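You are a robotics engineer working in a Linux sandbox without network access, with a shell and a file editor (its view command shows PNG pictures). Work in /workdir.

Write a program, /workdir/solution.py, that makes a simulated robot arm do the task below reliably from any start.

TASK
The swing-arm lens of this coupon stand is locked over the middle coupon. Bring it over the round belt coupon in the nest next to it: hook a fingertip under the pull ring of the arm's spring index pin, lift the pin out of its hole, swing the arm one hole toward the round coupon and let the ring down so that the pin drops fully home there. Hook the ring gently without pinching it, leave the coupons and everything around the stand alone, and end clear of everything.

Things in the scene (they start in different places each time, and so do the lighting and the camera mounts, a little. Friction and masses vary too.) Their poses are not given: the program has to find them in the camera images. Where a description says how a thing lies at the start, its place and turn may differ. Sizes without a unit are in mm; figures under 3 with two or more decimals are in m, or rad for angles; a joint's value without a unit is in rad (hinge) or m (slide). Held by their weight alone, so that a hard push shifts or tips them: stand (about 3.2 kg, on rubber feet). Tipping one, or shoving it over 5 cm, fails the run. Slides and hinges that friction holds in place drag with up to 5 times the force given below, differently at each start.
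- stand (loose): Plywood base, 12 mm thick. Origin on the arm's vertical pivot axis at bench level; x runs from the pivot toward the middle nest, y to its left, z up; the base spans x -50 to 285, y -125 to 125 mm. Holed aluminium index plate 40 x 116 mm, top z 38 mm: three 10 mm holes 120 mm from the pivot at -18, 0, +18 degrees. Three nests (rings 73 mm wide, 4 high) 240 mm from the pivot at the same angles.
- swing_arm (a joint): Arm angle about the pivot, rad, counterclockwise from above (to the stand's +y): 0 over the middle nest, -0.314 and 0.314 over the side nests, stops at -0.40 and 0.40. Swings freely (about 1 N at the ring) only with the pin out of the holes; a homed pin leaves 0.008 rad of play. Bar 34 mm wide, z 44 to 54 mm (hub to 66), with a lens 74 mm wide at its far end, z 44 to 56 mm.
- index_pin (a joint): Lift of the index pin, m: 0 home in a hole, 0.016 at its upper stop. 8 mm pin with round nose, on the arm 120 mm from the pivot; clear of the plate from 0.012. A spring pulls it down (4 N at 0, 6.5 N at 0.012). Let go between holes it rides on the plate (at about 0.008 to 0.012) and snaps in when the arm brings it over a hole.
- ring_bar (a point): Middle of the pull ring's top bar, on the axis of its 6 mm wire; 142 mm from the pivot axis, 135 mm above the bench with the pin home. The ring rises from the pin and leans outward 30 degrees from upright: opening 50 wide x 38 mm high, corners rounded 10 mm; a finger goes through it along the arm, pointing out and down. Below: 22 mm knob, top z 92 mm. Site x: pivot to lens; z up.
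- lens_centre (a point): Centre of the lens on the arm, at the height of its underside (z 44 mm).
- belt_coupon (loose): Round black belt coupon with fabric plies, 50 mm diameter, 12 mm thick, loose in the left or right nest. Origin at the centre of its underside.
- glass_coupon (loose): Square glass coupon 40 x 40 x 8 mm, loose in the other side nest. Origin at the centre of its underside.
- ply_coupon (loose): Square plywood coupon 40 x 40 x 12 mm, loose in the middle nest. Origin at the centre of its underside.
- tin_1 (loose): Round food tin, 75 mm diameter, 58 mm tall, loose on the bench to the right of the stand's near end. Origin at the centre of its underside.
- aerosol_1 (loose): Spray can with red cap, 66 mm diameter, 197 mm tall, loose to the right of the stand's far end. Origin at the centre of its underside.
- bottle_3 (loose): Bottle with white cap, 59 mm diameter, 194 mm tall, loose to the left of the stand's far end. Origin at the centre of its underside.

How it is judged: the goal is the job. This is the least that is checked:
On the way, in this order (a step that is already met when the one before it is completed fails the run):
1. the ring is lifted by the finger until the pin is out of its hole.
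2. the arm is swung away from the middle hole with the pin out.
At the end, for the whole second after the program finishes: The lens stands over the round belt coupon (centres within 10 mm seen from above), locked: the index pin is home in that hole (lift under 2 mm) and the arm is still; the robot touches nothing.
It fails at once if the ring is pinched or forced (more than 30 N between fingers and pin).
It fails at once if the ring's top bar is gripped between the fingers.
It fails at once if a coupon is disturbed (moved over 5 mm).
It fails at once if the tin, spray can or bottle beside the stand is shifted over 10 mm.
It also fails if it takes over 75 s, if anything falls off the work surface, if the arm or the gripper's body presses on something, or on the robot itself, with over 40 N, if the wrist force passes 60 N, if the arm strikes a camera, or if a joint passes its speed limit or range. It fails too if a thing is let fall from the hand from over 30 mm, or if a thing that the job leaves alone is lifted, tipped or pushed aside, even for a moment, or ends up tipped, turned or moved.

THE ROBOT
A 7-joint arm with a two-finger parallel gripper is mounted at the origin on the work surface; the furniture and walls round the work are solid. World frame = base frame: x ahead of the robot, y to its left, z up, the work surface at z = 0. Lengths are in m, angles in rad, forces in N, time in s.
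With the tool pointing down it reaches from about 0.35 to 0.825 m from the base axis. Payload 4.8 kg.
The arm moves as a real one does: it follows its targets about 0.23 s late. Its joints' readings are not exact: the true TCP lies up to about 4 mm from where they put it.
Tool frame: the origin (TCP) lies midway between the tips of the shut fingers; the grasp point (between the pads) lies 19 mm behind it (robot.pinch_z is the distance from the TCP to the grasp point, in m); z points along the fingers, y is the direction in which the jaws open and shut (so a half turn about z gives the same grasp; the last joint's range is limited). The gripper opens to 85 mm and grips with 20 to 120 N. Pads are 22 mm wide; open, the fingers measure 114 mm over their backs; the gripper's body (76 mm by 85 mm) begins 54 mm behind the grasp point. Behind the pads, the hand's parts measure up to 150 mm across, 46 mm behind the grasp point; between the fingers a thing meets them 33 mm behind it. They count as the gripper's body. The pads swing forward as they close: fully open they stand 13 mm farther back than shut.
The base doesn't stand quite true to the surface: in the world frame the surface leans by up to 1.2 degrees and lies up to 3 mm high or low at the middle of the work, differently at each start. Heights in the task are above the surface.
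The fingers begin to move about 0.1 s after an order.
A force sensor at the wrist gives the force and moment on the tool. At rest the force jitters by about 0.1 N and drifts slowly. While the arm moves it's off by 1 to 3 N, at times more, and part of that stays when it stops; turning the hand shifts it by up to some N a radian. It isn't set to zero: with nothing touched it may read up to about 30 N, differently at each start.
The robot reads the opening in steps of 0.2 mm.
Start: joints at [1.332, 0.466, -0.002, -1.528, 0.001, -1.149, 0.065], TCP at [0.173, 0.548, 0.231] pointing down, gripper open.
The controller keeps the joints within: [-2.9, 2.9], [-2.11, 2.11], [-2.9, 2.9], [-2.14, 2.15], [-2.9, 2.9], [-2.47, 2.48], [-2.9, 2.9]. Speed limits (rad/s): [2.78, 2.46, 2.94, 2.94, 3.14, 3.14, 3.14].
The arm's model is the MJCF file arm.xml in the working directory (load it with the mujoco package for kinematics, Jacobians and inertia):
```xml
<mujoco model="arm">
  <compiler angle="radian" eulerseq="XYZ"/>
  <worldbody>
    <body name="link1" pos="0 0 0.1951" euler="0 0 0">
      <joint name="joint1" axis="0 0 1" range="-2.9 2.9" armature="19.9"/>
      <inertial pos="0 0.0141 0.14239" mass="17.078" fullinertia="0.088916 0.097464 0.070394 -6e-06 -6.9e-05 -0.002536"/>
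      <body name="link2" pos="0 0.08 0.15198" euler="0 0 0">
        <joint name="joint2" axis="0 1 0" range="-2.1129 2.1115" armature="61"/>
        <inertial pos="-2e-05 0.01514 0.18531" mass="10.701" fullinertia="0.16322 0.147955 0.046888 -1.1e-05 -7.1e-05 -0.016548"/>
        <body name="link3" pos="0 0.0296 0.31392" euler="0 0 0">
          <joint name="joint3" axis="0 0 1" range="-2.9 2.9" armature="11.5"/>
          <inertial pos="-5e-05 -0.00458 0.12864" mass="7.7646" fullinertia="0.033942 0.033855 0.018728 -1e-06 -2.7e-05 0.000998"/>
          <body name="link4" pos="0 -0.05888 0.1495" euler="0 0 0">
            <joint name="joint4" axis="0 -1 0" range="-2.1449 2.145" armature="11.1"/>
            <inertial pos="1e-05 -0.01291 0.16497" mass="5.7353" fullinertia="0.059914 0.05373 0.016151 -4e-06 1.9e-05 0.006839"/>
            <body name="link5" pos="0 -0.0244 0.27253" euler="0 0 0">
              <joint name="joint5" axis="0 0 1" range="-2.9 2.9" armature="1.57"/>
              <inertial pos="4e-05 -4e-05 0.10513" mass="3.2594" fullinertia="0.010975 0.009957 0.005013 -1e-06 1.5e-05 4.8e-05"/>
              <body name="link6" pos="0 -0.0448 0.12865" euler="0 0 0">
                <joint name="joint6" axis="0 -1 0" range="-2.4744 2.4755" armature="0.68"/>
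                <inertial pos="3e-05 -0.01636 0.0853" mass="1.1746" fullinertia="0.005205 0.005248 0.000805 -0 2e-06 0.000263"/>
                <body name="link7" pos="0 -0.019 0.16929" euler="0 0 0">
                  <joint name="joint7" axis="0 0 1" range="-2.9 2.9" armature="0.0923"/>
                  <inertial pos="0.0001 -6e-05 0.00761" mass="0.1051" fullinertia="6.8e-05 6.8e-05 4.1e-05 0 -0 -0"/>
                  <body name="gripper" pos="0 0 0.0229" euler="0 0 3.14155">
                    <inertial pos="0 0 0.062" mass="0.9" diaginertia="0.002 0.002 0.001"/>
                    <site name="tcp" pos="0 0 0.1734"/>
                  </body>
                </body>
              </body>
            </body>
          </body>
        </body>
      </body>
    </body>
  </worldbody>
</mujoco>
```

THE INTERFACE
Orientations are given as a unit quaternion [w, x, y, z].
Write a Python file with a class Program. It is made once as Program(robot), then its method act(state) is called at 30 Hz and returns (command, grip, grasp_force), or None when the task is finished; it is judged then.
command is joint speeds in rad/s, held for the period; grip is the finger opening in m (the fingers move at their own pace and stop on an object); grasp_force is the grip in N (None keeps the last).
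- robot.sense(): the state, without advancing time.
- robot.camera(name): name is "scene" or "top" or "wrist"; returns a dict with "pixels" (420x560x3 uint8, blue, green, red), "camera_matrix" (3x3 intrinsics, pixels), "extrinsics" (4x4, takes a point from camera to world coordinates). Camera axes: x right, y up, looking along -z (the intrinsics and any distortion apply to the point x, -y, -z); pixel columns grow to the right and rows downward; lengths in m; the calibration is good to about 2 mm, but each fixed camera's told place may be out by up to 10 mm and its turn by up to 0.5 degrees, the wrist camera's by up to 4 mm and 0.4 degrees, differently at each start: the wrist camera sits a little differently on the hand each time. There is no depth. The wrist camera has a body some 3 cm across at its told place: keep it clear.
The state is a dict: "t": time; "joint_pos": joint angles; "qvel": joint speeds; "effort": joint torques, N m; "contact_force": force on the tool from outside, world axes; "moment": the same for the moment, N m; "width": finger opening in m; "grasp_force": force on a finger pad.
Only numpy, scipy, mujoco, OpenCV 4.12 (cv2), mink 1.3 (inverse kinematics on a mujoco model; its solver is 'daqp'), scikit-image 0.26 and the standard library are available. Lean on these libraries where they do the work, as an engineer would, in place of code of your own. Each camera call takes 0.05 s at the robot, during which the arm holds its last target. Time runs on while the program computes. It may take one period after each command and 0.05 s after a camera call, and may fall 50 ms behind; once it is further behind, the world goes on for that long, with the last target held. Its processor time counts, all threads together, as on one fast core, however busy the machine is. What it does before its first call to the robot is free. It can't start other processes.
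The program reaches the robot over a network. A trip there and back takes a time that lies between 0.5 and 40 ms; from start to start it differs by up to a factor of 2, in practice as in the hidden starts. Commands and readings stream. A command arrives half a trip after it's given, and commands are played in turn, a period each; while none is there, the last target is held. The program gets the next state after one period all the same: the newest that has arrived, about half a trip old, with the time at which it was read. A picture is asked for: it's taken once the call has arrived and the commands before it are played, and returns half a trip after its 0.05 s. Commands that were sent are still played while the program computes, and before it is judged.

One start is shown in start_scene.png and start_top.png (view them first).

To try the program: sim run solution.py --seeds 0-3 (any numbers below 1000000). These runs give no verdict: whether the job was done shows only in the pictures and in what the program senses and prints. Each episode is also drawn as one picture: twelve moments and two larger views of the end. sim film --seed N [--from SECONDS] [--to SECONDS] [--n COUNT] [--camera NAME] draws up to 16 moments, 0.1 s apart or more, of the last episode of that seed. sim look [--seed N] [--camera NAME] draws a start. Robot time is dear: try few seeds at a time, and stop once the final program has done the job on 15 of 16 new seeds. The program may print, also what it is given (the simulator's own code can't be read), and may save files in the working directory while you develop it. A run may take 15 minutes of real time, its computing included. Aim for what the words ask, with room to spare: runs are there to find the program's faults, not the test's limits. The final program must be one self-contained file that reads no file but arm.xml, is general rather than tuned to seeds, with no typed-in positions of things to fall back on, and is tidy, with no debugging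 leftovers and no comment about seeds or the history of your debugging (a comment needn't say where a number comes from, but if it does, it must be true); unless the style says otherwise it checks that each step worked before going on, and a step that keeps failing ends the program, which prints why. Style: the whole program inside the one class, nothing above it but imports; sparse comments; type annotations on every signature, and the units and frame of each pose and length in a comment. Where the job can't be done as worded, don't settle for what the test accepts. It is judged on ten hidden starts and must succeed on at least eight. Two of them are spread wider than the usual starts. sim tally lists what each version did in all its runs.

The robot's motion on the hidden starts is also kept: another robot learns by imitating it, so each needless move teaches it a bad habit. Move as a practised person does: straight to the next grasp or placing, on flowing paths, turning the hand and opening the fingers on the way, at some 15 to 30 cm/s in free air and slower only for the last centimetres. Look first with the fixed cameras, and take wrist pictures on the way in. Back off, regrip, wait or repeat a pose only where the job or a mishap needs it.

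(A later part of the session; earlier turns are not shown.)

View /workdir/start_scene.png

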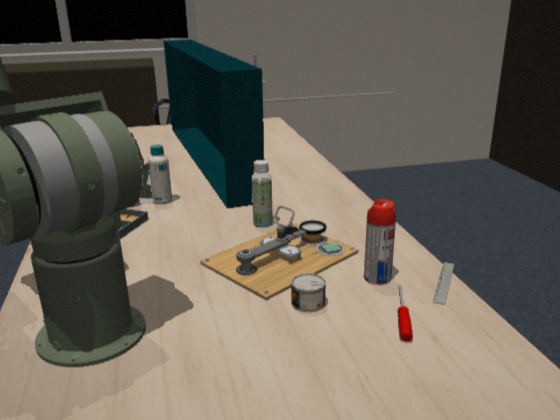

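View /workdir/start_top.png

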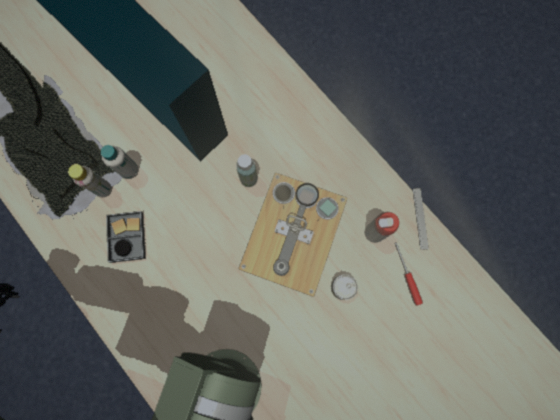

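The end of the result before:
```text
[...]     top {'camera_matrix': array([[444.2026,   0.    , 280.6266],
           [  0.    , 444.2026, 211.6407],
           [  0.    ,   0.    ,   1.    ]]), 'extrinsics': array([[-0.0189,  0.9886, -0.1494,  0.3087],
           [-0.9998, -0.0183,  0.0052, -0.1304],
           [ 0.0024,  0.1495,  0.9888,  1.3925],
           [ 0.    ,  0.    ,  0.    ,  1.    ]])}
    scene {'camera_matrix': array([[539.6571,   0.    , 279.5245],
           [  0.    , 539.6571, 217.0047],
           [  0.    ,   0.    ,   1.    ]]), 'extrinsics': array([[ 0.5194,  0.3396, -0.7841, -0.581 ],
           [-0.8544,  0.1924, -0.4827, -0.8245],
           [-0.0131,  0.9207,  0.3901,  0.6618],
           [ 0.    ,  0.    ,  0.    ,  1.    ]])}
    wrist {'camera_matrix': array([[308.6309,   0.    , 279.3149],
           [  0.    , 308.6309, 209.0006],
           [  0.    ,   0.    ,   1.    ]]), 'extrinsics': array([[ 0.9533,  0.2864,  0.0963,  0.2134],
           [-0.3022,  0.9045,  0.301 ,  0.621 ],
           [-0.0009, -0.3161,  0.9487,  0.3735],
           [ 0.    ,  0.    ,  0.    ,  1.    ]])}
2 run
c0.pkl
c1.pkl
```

```bash
cd /workdir; cat > k.py <<'E'
import mujoco, numpy as np, pickle, cv2
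np.set_printoptions(precision=4,suppress=True)
m=mujoco.MjModel.from_xml_path('arm.xml'); d=mujoco.MjData(m)
def fk(q):
    d.qpos[:]=q; mujoco.mj_kinematics(m,d); T=np.eye(4); T[:3,:3]=d.site_xmat[0].reshape(3,3); T[:3,3]=d.site_xpos[0]; return T
E
python -c "
from k import *
for k in (0,1):
  c=pickle.load(open(f'data/c{k}.pkl','rb'))
  T=fk(c['s']['joint_pos']);print(T);print(np.linalg.inv(T)@c['wrist']['extrinsics'])
a=cv2.resize(c['top']['pixels'][140:300,210:410],None,fx=5,fy=5,interpolation=cv2.INTER_CUBIC)
b=cv2.resize(c['scene']['pixels'][160:320,190:390],None,fx=5,fy=5,interpolation=cv2.INTER_CUBIC)
cv2.imwrite('m.png',np.hstack([a,b]))
"; ls pics
```

View /workdir/m.png

```text
[[ 0.3     0.954  -0.0005  0.1723]
 [ 0.954  -0.3    -0.0015  0.5481]
 [-0.0015 -0.     -1.      0.2306]
 [ 0.      0.      0.      1.    ]]
[[-0.0023  0.9492  0.3146  0.0817]
 [ 1.      0.0019  0.0016  0.0173]
 [ 0.0009  0.3146 -0.9492 -0.143 ]
 [ 0.      0.      0.      1.    ]]
[[ 0.3     0.9539 -0.0005  0.1723]
 [ 0.9539 -0.3    -0.0015  0.5481]
 [-0.0015 -0.     -1.      0.2306]
 [ 0.      0.      0.      1.    ]]
[[-0.0023  0.9492  0.3146  0.0817]
 [ 1.      0.0019  0.0016  0.0173]
 [ 0.0009  0.3146 -0.9492 -0.143 ]
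 [ 0.      0.      0.      1.    ]]
look_1.png
look_2.png
look_3.png
look_4.png
look_5.png
look_6.png
look_7.png
look_8.png
```

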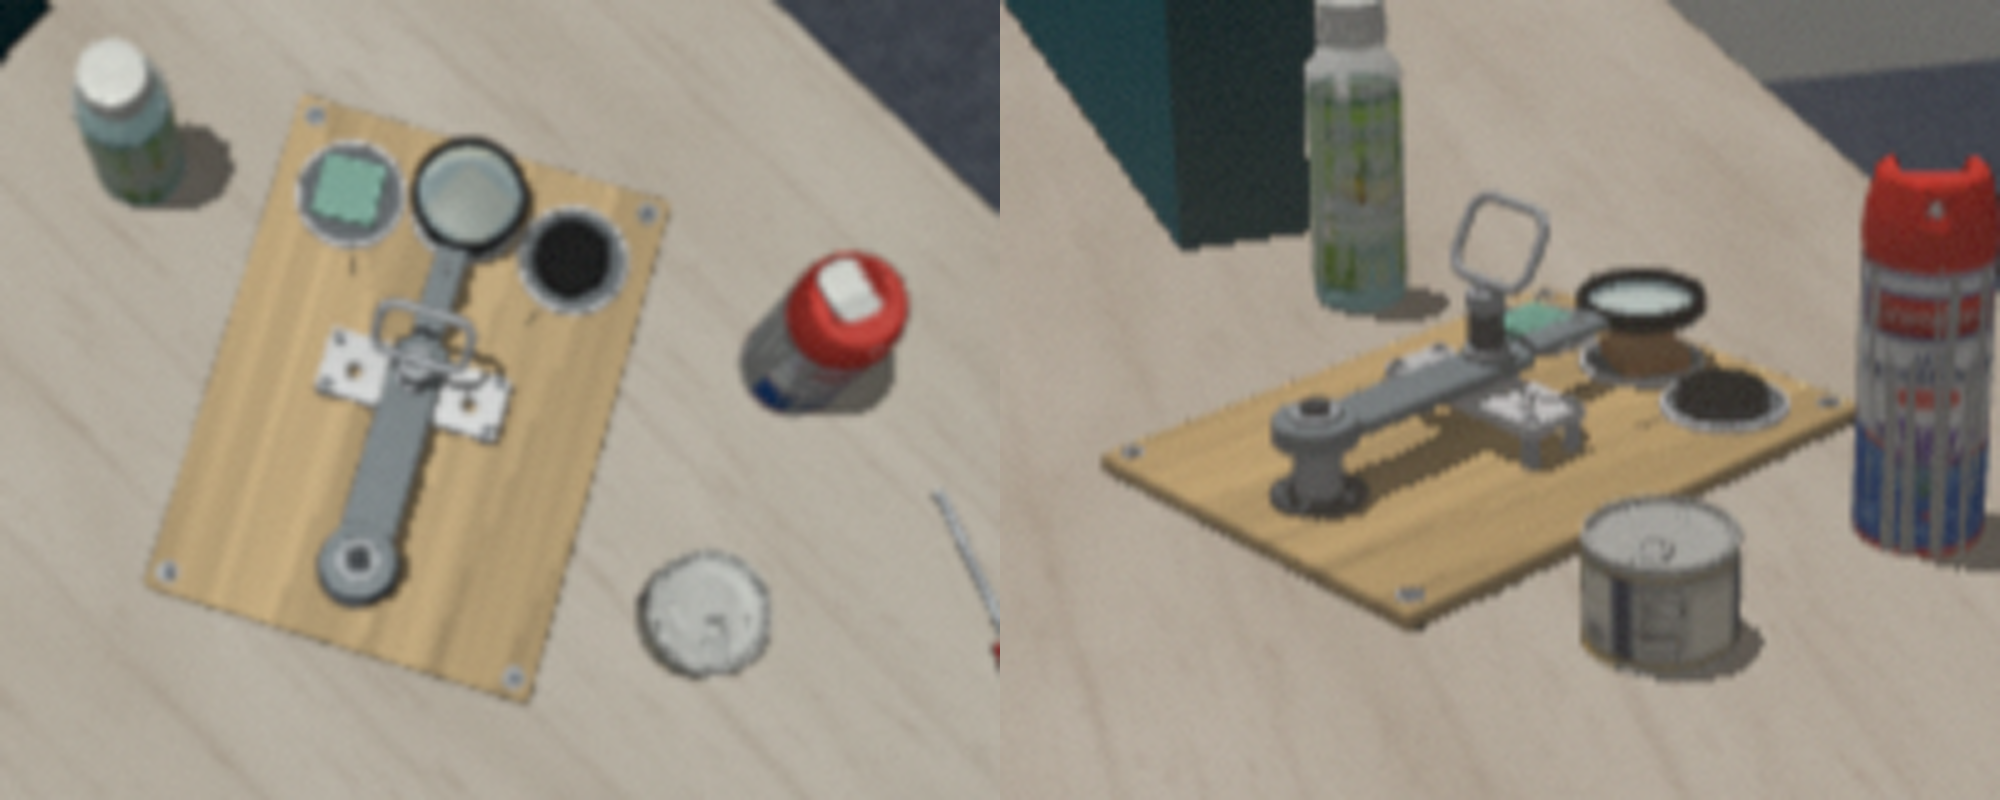

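```bash
cd /workdir; mkdir -p looks; for s in $(seq 0 39); do f=$(sim look --seed $s --camera top | awk '{print $2}'); mv $f looks/t$s.png; done
cat > t1.py <<'E'
from k import *
import time
c=pickle.load(open('data/c1.pkl','rb'))['top']
def proj(cam,P):
    E=cam['extrinsics'];p=(P-E[:3,3])@E[:3,:3]*[1,-1,-1];K=cam['camera_matrix']
    return p[:,:2]/p[:,2:]*K[0,0]+K[:2,2]
res=0.005
xs=np.arange(0.1,1.0,res);ys=np.arange(-0.6,0.45,res)
X,Y=np.meshgrid(xs,ys)
uv=proj(c,np.c_[X.ravel(),Y.ravel(),np.full(X.size,.02)]).reshape(*X.shape,2).astype('f4')
g=np.arange(-48,49)*res;A,B=np.meshgrid(g,g)
T=[]
for yaw in np.radians(np.arange(-60,61,3)):
    x=A*np.cos(yaw)+B*np.sin(yaw)+.1175;y=-A*np.sin(yaw)+B*np.cos(yaw)
    t=((abs(x-.1175)<.1675)&(abs(y)<.125)).astype('f4')
    metal=((x>-.025)&(x<.21)&(abs(y)<.017))|((abs(x-.117)<.02)&(abs(y)<.058))
    for a in(-.314,0,.314): metal|=np.hypot(x-.24*np.cos(a),y-.24*np.sin(a))<.0365
    t[metal]=-.5;T.append((yaw,t))
ims=[]
for s in range(40):
    im=cv2.imread(f'looks/t{s}.png');f=im.astype('f4')
    yel=np.clip((np.minimum(f[...,1],f[...,2])-f[...,0])/(f.sum(2)/3+20),0,.5)
    r=cv2.remap(yel,uv[...,0],uv[...,1],cv2.INTER_LINEAR)
    best=max((cv2.minMaxLoc(cv2.matchTemplate(r,t,cv2.TM_CCOEFF_NORMED))[1::2],yaw) for yaw,t in T)
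    (sc,(i,j)),yaw=best;p=np.array([xs[i+48],ys[j+48]])-.1175*np.array([np.cos(yaw),np.sin(yaw)])
    ring=p+.142*np.array([np.cos(yaw),np.sin(yaw)])
    print(s,round(sc,2),p,round(np.degrees(yaw)),np.hypot(*ring).round(3))
    ims.append(im[120:320,200:420])
cv2.imwrite('m.png',np.vstack([np.hstack(ims[i:i+8]) for i in range(0,40,8)]))
E
python t1.py
```

View /workdir/m.png

```text
0 0.9 [ 0.4283 -0.1237] -18 0.588
1 0.89 [ 0.4315 -0.0854] 15 0.571
2 0.9 [ 0.4601 -0.1356] -12 0.621
3 0.9 [ 0.4327 -0.1561] 3 0.593
4 0.87 [ 0.4301 -0.1256] -12 0.59
5 0.86 [ 0.4527 -0.1689] -3 0.62
6 0.86 [ 0.4631 -0.1477] -6 0.626
7 0.89 [0.4489 0.0234] -9 0.589
8 0.85 [ 0.4465 -0.0504] 15 0.584
9 0.87 [ 0.3981 -0.1773] 6 0.563
10 0.88 [ 0.4351 -0.0456] -12 0.579
11 0.89 [ 0.4333 -0.1737] -18 0.609
12 0.87 [ 0.4701 -0.0556] -12 0.615
13 0.89 [ 0.4865 -0.1346] -15 0.647
14 0.89 [ 0.4751 -0.1344] 12 0.623
15 0.86 [ 0.4733 -0.0537] -18 0.616
16 0.87 [ 0.4081 -0.1777] -6 0.582
17 0.87 [ 0.4477 -0.0839] -3 0.596
18 0.87 [ 0.4683 -0.1137] -18 0.624
19 0.88 [ 0.4165 -0.1046] -15 0.571
20 0.89 [ 0.4677 -0.1161] 3 0.619
21 0.89 [ 0.4015 -0.0996] -15 0.556
22 0.87 [ 0.4477 -0.1261] 3 0.601
23 0.9 [ 0.4215 -0.1096] -15 0.578
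24 0.87 [ 0.4225 -0.155 ] 0 0.585
25 0.88 [ 0.4481 -0.0577] -6 0.594
26 0.87 [ 0.4489 -0.1084] 9 0.595
27 0.87 [ 0.4339 -0.1516] -9 0.6
28 0.9 [ 0.3977 -0.1711] 3 0.564
29 0.89 [ 0.4239 -0.1716] -9 0.597
30 0.89 [ 0.4077 -0.1261] 3 0.562
31 0.87 [ 0.4327 -0.1461] 3 0.591
32 0.87 [ 0.4681 -0.0927] -6 0.619
33 0.88 [ 0.3865 -0.1196] -15 0.547
34 0.88 [ 0.4231 -0.0123] 6 0.564
35 0.89 [ 0.4715 -0.1004] 15 0.612
36 0.87 [ 0.3631 -0.1727] -6 0.538
37 0.89 [ 0.4031 -0.1523] 6 0.561
38 0.88 [ 0.4377 -0.0939] -3 0.588
39 0.89 [ 0.4331 -0.1127] -6 0.588
```

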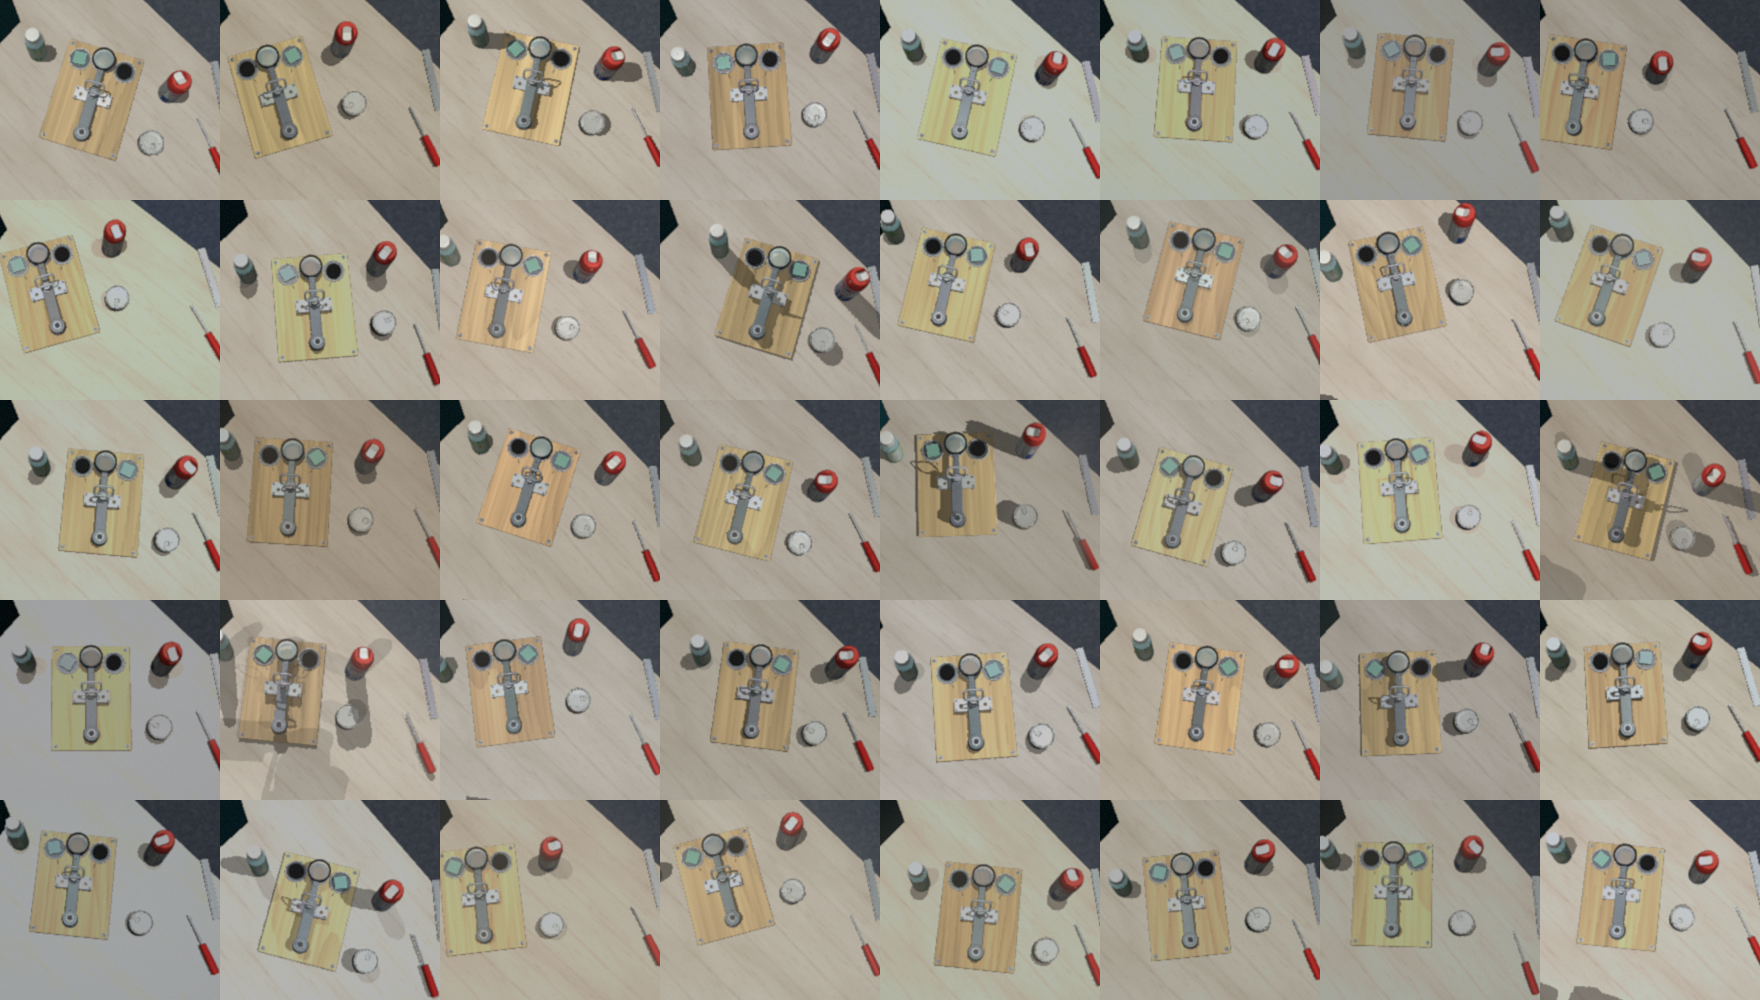

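```bash
cd /workdir; cat > t2.py <<'E'
from k import *
from scipy.optimize import minimize
from scipy.spatial.transform import Rotation as Rot
q0=np.array([1.332,0.466,-0.002,-1.528,0.001,-1.149,0.065])
def pose(piv,yaw,al,mode,sg):
    e=np.array([np.cos(yaw),np.sin(yaw),0]);up=np.array([0,0,1.]);l=np.cross(up,e)
    z=e*np.cos(al)-up*np.sin(al);n=e*np.sin(al)+up*np.cos(al)
    bar=np.r_[piv,.135]+.142*e
    if mode=='D': y=sg*n;p=bar+.0395*n+.028*z
    else: x=n;y=np.cross(z,x);p=bar-.014*n+.028*z+sg*.047*l
    return p,np.c_[np.cross(y,z),y,z]
rng=np.random.default_rng(0)
for piv,yaw in (((.37,-.12),-.3),((.43,-.12),-.1),((.43,-.12),.3),((.48,-.1),0)):
  for mode,sg in (('B',1),('B',-1),('D',1),('D',-1)):
    def con(v):
        p,R=pose(piv,yaw,v[7],mode,sg);T=fk(v[:7]);return np.r_[T[:3,3]-p,Rot.from_matrix(T[:3,:3]@R.T).as_rotvec()]
    out=[]
    for q5 in(-1.5,0,1.5):
      for q7 in (-1.5,0,1.5):
        r=minimize(lambda v:v[7]+.1*v[2]**2,np.r_[-.3,.45,0,-2,q5,-.3,q7,1.],constraints={'type':'eq','fun':con},bounds=[(-2.8,2.8),(-2,2),(-2.8,2.8),(-2.07,0),(-2.8,2.8),(-2.4,2.4),(-2.8,2.8),(.5,1.5)],method='SLSQP')
        if r.success: out.append((round(np.degrees(r.x[7])),tuple(r.x[:7].round(2).tolist())))
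    print(piv,yaw,mode,sg,sorted(set(out))[:2])
E
python t2.py
```

```text
(0.37, -0.12) -0.3 B 1 [(54, (0.36, 0.68, -0.79, -2.07, 1.89, -0.39, -1.63))]
(0.37, -0.12) -0.3 B -1 [(54, (0.08, 0.7, -0.8, -2.07, 1.87, -0.58, -1.84)), (59, (-0.15, 0.49, -0.39, -2.07, 1.32, -0.26, -1.39))]
(0.37, -0.12) -0.3 D 1 [(47, (0.2, 0.66, -0.81, -2.07, 2.08, -0.52, 2.78)), (54, (-0.15, 0.41, -0.21, -2.07, 1.25, -0.1, -2.8))]
(0.37, -0.12) -0.3 D -1 [(47, (0.2, 0.66, -0.81, -2.07, 2.08, -0.52, -0.37)), (69, (-0.34, 0.44, -0.2, -2.07, -2.63, 0.32, -2.23))]
(0.43, -0.12) -0.1 B 1 [(45, (0.36, 0.87, -0.89, -2.07, 2.24, -0.76, -2.04)), (67, (0.32, 0.72, -0.75, -2.07, -1.66, 0.5, 1.7))]
(0.43, -0.12) -0.1 B -1 [(39, (0.08, 0.99, -0.92, -2.07, 2.29, -1.09, -2.22)), (64, (0.19, 0.83, -0.84, -2.07, -1.42, 0.68, 1.36))]
(0.43, -0.12) -0.1 D 1 [(35, (0.2, 0.86, -0.89, -2.07, 2.34, -0.94, 2.51)), (51, (-0.46, 0.39, 0.22, -2.07, 1.06, -0.04, -2.8))]
(0.43, -0.12) -0.1 D -1 [(35, (0.2, 0.86, -0.89, -2.07, 2.34, -0.94, -0.64)), (64, (-0.58, 0.44, 0.18, -2.07, -2.8, 0.22, -2.23))]
(0.43, -0.12) 0.3 B 1 [(43, (0.25, 0.93, -0.92, -2.07, 2.06, -1.15, -2.28)), (68, (2.25, -1.08, -1.5, -2.07, -1.42, -1.15, 0.95))]
(0.43, -0.12) 0.3 B -1 [(29, (-0.48, 0.83, -0.34, -2.07, 1.98, -1.17, -2.75)), (58, (0.21, 0.97, -0.95, -2.07, -1.3, 1.05, 0.94))]
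(0.43, -0.12) 0.3 D 1 [(29, (-0.07, 0.85, -0.7, -2.07, 2.11, -1.28, 2.19)), (55, (-0.55, 0.37, 0.37, -2.07, 0.75, -0.25, -2.8))]
(0.43, -0.12) 0.3 D -1 [(29, (-0.07, 0.85, -0.7, -2.07, 2.11, -1.28, -0.95))]
(0.48, -0.1) 0 B 1 [(35, (0.42, 1.08, -0.97, -2.07, 2.51, -1.08, -2.14)), (35, (0.42, 1.09, -0.97, -2.07, 2.51, -1.08, -2.14))]
(0.48, -0.1) 0 B -1 [(29, (-0.06, 0.97, -0.68, -2.07, 2.44, -1.2, -2.51)), (53, (0.31, 1.03, -0.92, -2.07, -1.0, 0.92, 1.1))]
(0.48, -0.1) 0 D 1 [(29, (0.06, 0.82, -0.65, -2.07, 2.45, -1.0, 2.25)), (46, (0.4, 0.95, -0.85, -2.07, -0.83, 0.81, -0.53))]
(0.48, -0.1) 0 D -1 [(29, (0.06, 0.82, -0.65, -2.07, 2.45, -1.0, -0.9)), (48, (-0.58, 0.42, 0.47, -2.07, 0.91, 0.05, 0.42))]
```

```bash
cd /workdir; cat >> k.py <<'E'
def proj(cam,P):
    E=cam['extrinsics'];p=(P-E[:3,3])@E[:3,:3]*[1,-1,-1];K=cam['camera_matrix']
    return p[:,:2]/p[:,2:]*K[0,0]+K[:2,2]
E
python -c "
from k import *
o=[]
for k in (0,1):
  c=pickle.load(open(f'data/c{k}.pkl','rb'));T=fk(c['s']['joint_pos'])
  a=(255*(c['wrist']['pixels'][250:370,70:410]/255)**.6).astype('u1')
  a=cv2.resize(a,None,fx=5,fy=5,interpolation=cv2.INTER_CUBIC)
  for s in(1,-1):
    P=np.array([[x,s*y,z] for x in(-.011,.011) for y in(.0427,.0507) for z in(-.0132,-.0507)])
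    uv=((proj(c['wrist'],P@T[:3,:3].T+T[:3,3])-[70,250]+.5)*5).astype(int)
    for i in range(8):
      for b in(1,2,4):
        if i&b: cv2.line(a,tuple(uv[i]),tuple(uv[i^b]),(0,0,255),1)
  o.append(a)
cv2.imwrite('m.png',np.vstack(o))
"
```

View /workdir/m.png

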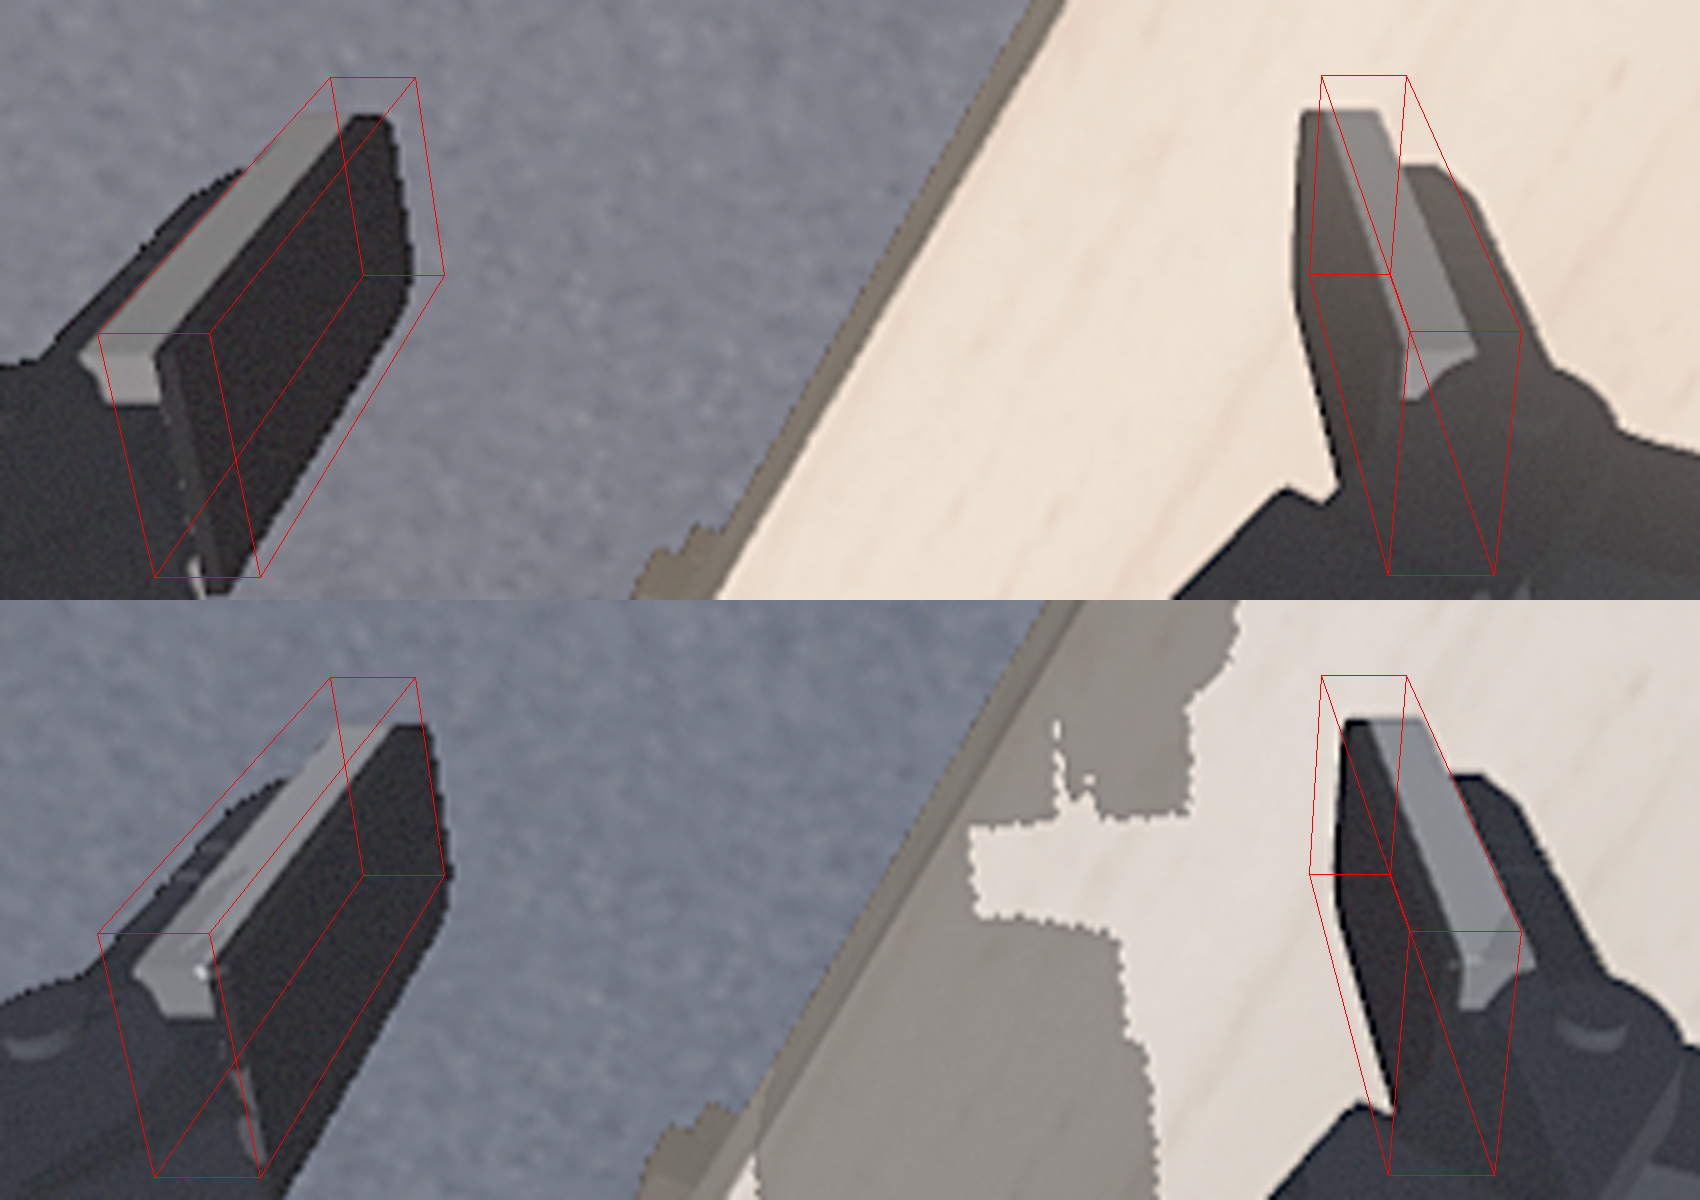

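```bash
cd /workdir; cat > t3.py <<'E'
from k import *
import mink,time
from scipy.spatial.transform import Rotation as Rot
q0=np.array([1.332,0.466,-0.002,-1.528,0.001,-1.149,0.065])
m2=mujoco.MjModel.from_xml_path('arm.xml');m2.jnt_range[3]=[-2.08,0]
cfg=mink.Configuration(m2);ft=mink.FrameTask('tcp','site',1.,.3);pt=mink.PostureTask(m2,cost=np.array([1,1,10,1,1,1,1])*2e-4);lim=[mink.ConfigurationLimit(m2)]
def tf(p=(0,0,0),r=(0,0,0)):
    T=np.eye(4);T[:3,3]=p;T[:3,:3]=Rot.from_rotvec(r).as_matrix();return T
def pose(S,al,th=0,h=0,g=0,b=0):
    return S@tf(r=(0,0,th))@tf((.142,0,.135+h),(0,np.pi/2+al,0))@tf(r=(0,0,np.pi))@tf((-.014-g,.0467,.0272-b))
def ik(T,q,post,n):
    cfg.update(q);ft.set_target(mink.SE3.from_matrix(T));pt.set_target(post)
    for i in range(n): cfg.integrate_inplace(mink.solve_ik(cfg,[ft,pt],1.,'daqp',damping=1e-4,limits=lim),1.)
    return cfg.q.copy(),np.linalg.norm(ft.compute_error(cfg)*[1,1,1,.3,.3,.3])
if __name__=='__main__':
  nom=np.array([0,.65,-.6,-1.9,1.7,-.6,-1.8])
  for piv,yaw in (((.35,-.12),-.5),((.37,-.12),-.3),((.43,-.12),-.1),((.43,-.12),.3),((.40,-.18),.4),((.45,.02),-.4),((.5,-.1),0)):
    S=tf((*piv,0),(0,0,yaw));t=time.time()
    for al in range(45,75,3):
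        r=[ik(pose(S,np.radians(al),*k),nom,nom,20) for k in ((0,0,.006,.03),(0,0,0,0),(.314,0,0,0),(-.314,0,0,0),(.314,0,.006,.03),(-.314,0,.006,.03),(0,.14,0,.03))]
        if max(e for q,e in r)<3e-4 and min(q[3] for q,e in r)>-2.05:break
    print(piv,yaw,al,time.time()-t);print(np.array([q for q,e in r])[[0,1,2,3,6]].round(2))
E
python t3.py
```

```text
(0.35, -0.12) -0.5 66 0.08895158767700195
[[ 0.26  0.62 -0.85 -2.    1.08 -0.47 -0.82]
 [ 0.18  0.68 -0.79 -1.98  1.16 -0.45 -0.91]
 [ 0.11  0.64 -0.71 -1.95  1.18 -0.53 -1.23]
 [ 0.25  0.71 -0.84 -2.02  1.04 -0.37 -0.48]
 [ 0.51  0.42 -1.03 -1.87  0.53 -0.68 -0.26]]
(0.37, -0.12) -0.3 63 0.07654690742492676
[[ 0.18  0.59 -0.76 -1.98  1.19 -0.47 -1.13]
 [ 0.12  0.66 -0.71 -1.96  1.28 -0.47 -1.22]
 [ 0.06  0.64 -0.66 -1.92  1.27 -0.59 -1.49]
 [ 0.2   0.68 -0.77 -1.99  1.2  -0.35 -0.82]
 [ 0.43  0.39 -0.93 -1.85  0.6  -0.64 -0.5 ]]
(0.43, -0.12) -0.1 54 0.04496145248413086
[[ 0.02  0.62 -0.65 -1.96  1.58 -0.54 -1.71]
 [ 0.    0.68 -0.62 -1.92  1.64 -0.54 -1.75]
 [-0.04  0.7  -0.59 -1.86  1.52 -0.72 -1.9 ]
 [ 0.06  0.66 -0.63 -1.96  1.72 -0.33 -1.55]
 [ 0.26  0.4  -0.78 -1.83  0.91 -0.57 -0.97]]
(0.43, -0.12) 0.3 48 0.022475719451904297
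[[-0.13  0.68 -0.6  -1.94  1.62 -0.87 -2.16]
 [-0.12  0.73 -0.57 -1.91  1.67 -0.84 -2.17]
 [-0.13  0.77 -0.55 -1.82  1.5  -1.01 -2.25]
 [-0.09  0.69 -0.59 -1.99  1.88 -0.67 -2.11]
 [ 0.01  0.39 -0.65 -1.83  1.18 -0.83 -1.62]]
(0.4, -0.18) 0.4 45 0.011084318161010742
[[-0.33  0.74 -0.6  -1.9   1.55 -1.07 -2.33]
 [-0.31  0.78 -0.57 -1.88  1.6  -1.04 -2.33]
 [-0.3   0.82 -0.56 -1.78  1.43 -1.19 -2.4 ]
 [-0.3   0.74 -0.58 -1.97  1.8  -0.88 -2.28]
 [-0.22  0.45 -0.65 -1.8   1.24 -1.06 -1.9 ]]
(0.45, 0.02) -0.4 57 0.05486869812011719
[[ 0.67  0.74 -0.84 -1.96  1.22 -0.26 -0.61]
 [ 0.57  0.76 -0.76 -1.92  1.29 -0.23 -0.71]
 [ 0.38  0.65 -0.58 -1.92  1.41 -0.3  -1.23]
 [ 0.16  0.5  -0.34 -2.05  2.29  0.21 -1.72]
 [ 0.87  0.5  -0.95 -1.89  0.35 -0.43  0.21]]
(0.5, -0.1) 0 45 0.011147022247314453
[[-0.04  0.69 -0.57 -1.93  1.93 -0.64 -2.09]
 [-0.04  0.75 -0.55 -1.88  1.96 -0.63 -2.09]
 [-0.08  0.78 -0.53 -1.8   1.73 -0.81 -2.12]
 [ 0.06  0.75 -0.62 -1.95  2.24 -0.47 -2.07]
 [ 0.16  0.45 -0.67 -1.8   1.3  -0.54 -1.39]]
```

```bash
cd /workdir; cat > hover.py <<'E'
import numpy as np, pickle, os, cv2, mujoco, mink, time
from scipy.spatial.transform import Rotation as Rot
from scipy.interpolate import BSpline
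def tf(p=(0,0,0),r=(0,0,0)):
    T=np.eye(4);T[:3,3]=p;T[:3,:3]=Rot.from_rotvec(r).as_matrix();return T
def proj(cam,P):
    E=cam['extrinsics'];p=(P-E[:3,3])@E[:3,:3]*[1,-1,-1];K=cam['camera_matrix']
    return p[:,:2]/p[:,2:]*K[0,0]+K[:2,2]
def pose(S,al,th=0,h=0,g=0,b=0):
    return S@tf(r=(0,0,th))@tf((.142,0,.135+h),(0,np.pi/2+al,0))@tf(r=(0,0,np.pi))@tf((-g,0,-b))
class Program:
    def __init__(s,robot):
        s.r=robot
        m=s.m=mujoco.MjModel.from_xml_path('arm.xml');m.site_pos[0]+=[.014,-.0467,-.0272];m.site_sameframe[0]=0;m.jnt_range[3]=[-2.0,0]
        s.cfg=mink.Configuration(m);s.ft=mink.FrameTask('tcp','site',1.,[.3,.03,.3]);s.pt=mink.PostureTask(m,cost=np.array([1,1,3,1,1,1,1])*2e-3);s.lim=[mink.ConfigurationLimit(m)]
        s.g=s.run();s.log=[];s.pics=[]
    def fk(s,q):
        s.cfg.update(q);return s.cfg.get_transform_frame_to_world('tcp','site').as_matrix()
    def ik(s,T,q,post,n):
        s.cfg.update(q);s.ft.set_target(mink.SE3.from_matrix(T));s.pt.set_target(post)
        for i in range(n): s.cfg.integrate_inplace(mink.solve_ik(s.cfg,[s.ft,s.pt],1.,'daqp',damping=1e-4,limits=s.lim),1.)
        return s.cfg.q.copy()
    def coarse(s,c):
        res=0.005
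        xs=np.arange(0.1,1.0,res);ys=np.arange(-0.6,0.45,res)
        X,Y=np.meshgrid(xs,ys)
        uv=proj(c,np.c_[X.ravel(),Y.ravel(),np.full(X.size,.02)]).reshape(*X.shape,2).astype('f4')
        g=np.arange(-48,49)*res;A,B=np.meshgrid(g,g);T=[]
        for yaw in np.radians(np.arange(-40,41,2)):
            x=A*np.cos(yaw)+B*np.sin(yaw)+.1175;y=-A*np.sin(yaw)+B*np.cos(yaw)
            t=((abs(x-.1175)<.1675)&(abs(y)<.125)).astype('f4')
            metal=((x>-.025)&(x<.21)&(abs(y)<.017))|((abs(x-.117)<.02)&(abs(y)<.058))
            for a in(-.314,0,.314): metal|=np.hypot(x-.24*np.cos(a),y-.24*np.sin(a))<.0365
            t[metal]=-.5;T.append((yaw,t))
        f=c['pixels'].astype('f4')
        yel=np.clip((np.minimum(f[...,1],f[...,2])-f[...,0])/(f.sum(2)/3+20),0,.5)
        r=cv2.remap(yel,uv[...,0],uv[...,1],cv2.INTER_LINEAR)
        (sc,(i,j)),yaw=max((cv2.minMaxLoc(cv2.matchTemplate(r,t,cv2.TM_CCOEFF_NORMED))[1::2],yaw) for yaw,t in T)
        p=np.array([xs[i+48],ys[j+48]])-.1175*np.array([np.cos(yaw),np.sin(yaw)])
        return tf((*p,0),(0,0,yaw))
    def act(s,st):
        s.st=st
        try: q=next(s.g)
        except StopIteration:
            pickle.dump(dict(log=s.log,pics=s.pics,S=s.S,top=s.top,scene=s.scene),open(f'data/h{int(time.time()*1000)%10**8}.pkl','wb'));return None
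        v=(q-s.q)*30;s.q=q;s.log.append((st,q));return v,.085,None
    def snap(s): s.pics.append((s.r.camera('wrist'),s.st,s.r.sense(),s.q))
    def plan(s,S,q0):
        nom=np.array([0,.65,-.6,-1.9,1.7,-.6,-1.8]);al=np.radians(52)
        qh=s.ik(pose(S,al,g=.006,b=.03),nom,nom,25);al=np.arcsin(-s.fk(qh)[2,2])
        qe=s.ik(pose(S,al,h=.045,g=.006,b=.03),qh,qh,15)
        qa=s.ik(pose(S,al+.2,h=.16,g=.006,b=.03),qh,qh*.8+q0*.2,15)
        return al,BSpline([0,0,0,1,2,2,2],np.array([q0,(q0+qa)/2*0+q0*.25+qa*.75,qa,qe]),2),qe
    def run(s):
        s.q=s.st['joint_pos'].copy();s.top=s.r.camera('top');s.scene=s.r.camera('scene');s.snap()
        s.S=S=s.coarse(s.top);al,sp,qe=s.plan(S,s.q);print(S[:2,3],np.degrees(al),qe.round(2))
        u=np.linspace(0,2,80);P=np.array([s.fk(q)[:3,3] for q in sp(u)]);L=np.r_[0,np.cumsum(np.linalg.norm(np.diff(P,axis=0),axis=1))]
        x=v=0;marks=[.3,.2,.12,.05]
        while x<L[-1]:
            v=min(v+.6/30,.27,np.sqrt(2*.2*(L[-1]-x))+.005);x=min(L[-1],x+v/30)
            yield sp(np.interp(x,L,u))
            if marks and L[-1]-x<marks[0]: marks.pop(0);s.snap()
        for i in range(25): yield s.q
        s.snap()
        for h in np.r_[np.linspace(.045,.065,40),np.full(15,.065)]: yield s.ik(pose(S,al,h=h,g=.006,b=.03),s.q,qe,3)
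        for th in np.r_[.314*(1-np.cos(np.linspace(0,np.pi,45)))/2,np.full(20,.314)]: yield s.ik(pose(S,al,th,h=.065,g=.006,b=.03),s.q,qe,3)
        s.snap()
E
python -c "
from hover import *
np.set_printoptions(precision=3,suppress=True)
p=Program(None);q0=np.array([1.332,0.466,-0.002,-1.528,0.001,-1.149,0.065])
for piv,yaw in (((.37,-.12),-.3),((.43,-.12),.3),((.45,.02),-.4)):
  S=tf((*piv,0),(0,0,yaw));al,sp,qe=p.plan(S,q0);print(np.degrees(al))
  for q in sp(np.linspace(0,2,12)): T=p.fk(q);print(T[:3,3],np.hypot(*T[:2,3]).round(3),(np.linalg.inv(S)@T)[:2,3],T[:3,2],q)
import pickle
c=pickle.load(open('data/c1.pkl','rb'))
def ray(c,uv,z):
  K=c['camera_matrix'];E=c['extrinsics'];d=E[:3,:3]@np.array([(uv[0]-K[0,2])/K[0,0],-(uv[1]-K[1,2])/K[0,0],-1]);return E[:3,3]+d*(z-E[2,3])/d[2]
print(ray(c['top'],(194,167),0),ray(c['top'],(219,141),0),[ray(c['top'],(160,109),z) for z in(.3,.35,.4)],ray(c['top'],(103,169),.19),ray(c['top'],(68,191),.19))
"
```

```text
59.80662492306586
[0.132 0.575 0.258] 0.59 [-0.432  0.594] [-0.    -0.001 -1.   ] [ 1.332  0.466 -0.002 -1.528  0.001 -1.149  0.065]
[0.328 0.453 0.252] 0.559 [-0.21   0.535] [-0.006  0.032 -0.999] [ 1.103  0.481 -0.267 -1.566  0.166 -1.094 -0.083]
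[0.445 0.305 0.258] 0.54 [-0.054  0.428] [ 0.044  0.066 -0.997] [ 0.912  0.494 -0.488 -1.598  0.303 -1.048 -0.207]
[0.502 0.166 0.271] 0.529 [0.042 0.312] [ 0.12   0.067 -0.99 ] [ 0.758  0.504 -0.666 -1.623  0.414 -1.012 -0.306]
[0.52  0.053 0.285] 0.523 [0.092 0.21 ] [ 0.19   0.039 -0.981] [ 0.642  0.512 -0.801 -1.643  0.498 -0.984 -0.382]
[ 0.519 -0.024  0.296] 0.52 [0.114 0.136] [ 0.237  0.003 -0.971] [ 0.563  0.517 -0.892 -1.656  0.555 -0.965 -0.433]
[ 0.514 -0.067  0.303] 0.518 [0.122 0.093] [ 0.264 -0.021 -0.964] [ 0.517  0.521 -0.944 -1.665  0.593 -0.952 -0.468]
[ 0.508 -0.095  0.299] 0.517 [0.124 0.065] [ 0.294 -0.029 -0.955] [ 0.479  0.535 -0.984 -1.69   0.666 -0.926 -0.537]
[ 0.504 -0.112  0.286] 0.516 [0.125 0.047] [ 0.336 -0.029 -0.941] [ 0.444  0.559 -1.017 -1.731  0.781 -0.885 -0.648]
[ 0.501 -0.124  0.265] 0.516 [0.126 0.034] [ 0.389 -0.036 -0.92 ] [ 0.412  0.595 -1.042 -1.79   0.94  -0.827 -0.802]
[ 0.497 -0.137  0.237] 0.516 [0.126 0.021] [ 0.445 -0.07  -0.893] [ 0.383  0.641 -1.059 -1.865  1.142 -0.754 -0.998]
[ 0.486 -0.156  0.203] 0.511 [ 0.122 -0.   ] [ 0.484 -0.15  -0.862] [ 0.357  0.698 -1.069 -1.959  1.386 -0.665 -1.237]
52.07284446057625
[0.132 0.575 0.258] 0.59 [-0.079  0.752] [-0.    -0.001 -1.   ] [ 1.332  0.466 -0.002 -1.528  0.001 -1.149  0.065]
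[0.317 0.478 0.266] 0.573 [0.068 0.604] [-0.028  0.101 -0.995] [ 1.026  0.445 -0.152 -1.56   0.17  -1.086 -0.22 ]
[0.439 0.353 0.278] 0.563 [0.148 0.449] [ 0.035  0.195 -0.98 ] [ 0.77   0.427 -0.277 -1.587  0.311 -1.032 -0.458]
[0.509 0.229 0.289] 0.558 [0.179 0.31 ] [ 0.139  0.24  -0.961] [ 0.565  0.413 -0.378 -1.609  0.425 -0.99  -0.649]
[0.542 0.125 0.298] 0.556 [0.179 0.201] [ 0.239  0.238 -0.941] [ 0.409  0.402 -0.454 -1.625  0.51  -0.958 -0.794]
[0.553 0.051 0.306] 0.555 [0.168 0.127] [ 0.311  0.217 -0.926] [ 0.304  0.395 -0.506 -1.636  0.569 -0.936 -0.892]
[0.554 0.008 0.309] 0.554 [0.157 0.085] [ 0.352  0.198 -0.915] [ 0.242  0.392 -0.536 -1.644  0.608 -0.922 -0.954]
[ 0.552 -0.021  0.303] 0.553 [0.146 0.058] [ 0.386  0.198 -0.901] [ 0.187  0.401 -0.559 -1.663  0.678 -0.906 -1.048]
[ 0.549 -0.042  0.288] 0.55 [0.137 0.04 ] [ 0.423  0.21  -0.882] [ 0.131  0.423 -0.58  -1.696  0.789 -0.885 -1.183]
[ 0.546 -0.056  0.265] 0.549 [0.13  0.027] [ 0.469  0.223 -0.854] [ 0.074  0.458 -0.596 -1.742  0.939 -0.86  -1.361]
[ 0.545 -0.068  0.236] 0.549 [0.125 0.015] [ 0.527  0.221 -0.821] [ 0.017  0.505 -0.61  -1.802  1.13  -0.83  -1.581]
[ 0.544 -0.085  0.2  ] 0.55 [ 0.119 -0.   ] [ 0.59   0.182 -0.787] [-0.04   0.566 -0.62  -1.875  1.361 -0.795 -1.843]
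52.94839264940747
[0.132 0.575 0.258] 0.59 [-0.509  0.388] [-0.    -0.001 -1.   ] [ 1.332  0.466 -0.002 -1.528  0.001 -1.149  0.065]
[0.301 0.489 0.241] 0.574 [-0.32   0.374] [ 0.027  0.032 -0.999] [ 1.205  0.5   -0.274 -1.574  0.145 -1.046  0.046]
[0.421 0.377 0.242] 0.565 [-0.166  0.318] [ 0.104  0.047 -0.994] [ 1.098  0.528 -0.501 -1.612  0.266 -0.96   0.03 ]
[0.496 0.265 0.254] 0.562 [-0.053  0.243] [ 0.193  0.027 -0.981] [ 1.013  0.551 -0.684 -1.643  0.363 -0.89   0.017]
[0.537 0.168 0.27 ] 0.562 [0.022 0.17 ] [ 0.268 -0.016 -0.963] [ 0.948  0.569 -0.822 -1.666  0.437 -0.838  0.008]
[0.554 0.099 0.285] 0.563 [0.065 0.113] [ 0.319 -0.06  -0.946] [ 0.904  0.58  -0.916 -1.682  0.486 -0.803  0.001]
[0.561 0.059 0.294] 0.564 [0.087 0.079] [ 0.347 -0.088 -0.934] [ 0.879  0.588 -0.969 -1.693  0.521 -0.778 -0.008]
[0.565 0.035 0.292] 0.566 [0.1   0.059] [ 0.382 -0.095 -0.919] [ 0.858  0.601 -1.002 -1.717  0.592 -0.732 -0.055]
[0.57  0.022 0.281] 0.571 [0.11  0.049] [ 0.429 -0.093 -0.898] [ 0.839  0.622 -1.019 -1.757  0.707 -0.657 -0.146]
[0.575 0.013 0.262] 0.575 [0.118 0.042] [ 0.486 -0.1   -0.868] [ 0.822  0.65  -1.02  -1.814  0.866 -0.554 -0.28 ]
[ 0.574 -0.001  0.235] 0.575 [0.123 0.03 ] [ 0.541 -0.14  -0.83 ] [ 0.807  0.685 -1.004 -1.886  1.071 -0.423 -0.457]
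[ 0.56  -0.026  0.2  ] 0.56 [ 0.119 -0.   ] [ 0.566 -0.239 -0.789] [ 0.794  0.728 -0.973 -1.974  1.319 -0.263 -0.679]
[0.711 0.158 0.   ] [0.8   0.078 0.   ] [array([0.78 , 0.191, 0.3  ]), array([0.758, 0.176, 0.35 ]), array([0.736, 0.161, 0.4  ])] [0.648 0.376 0.19 ] [0.585 0.47  0.19 ]
```

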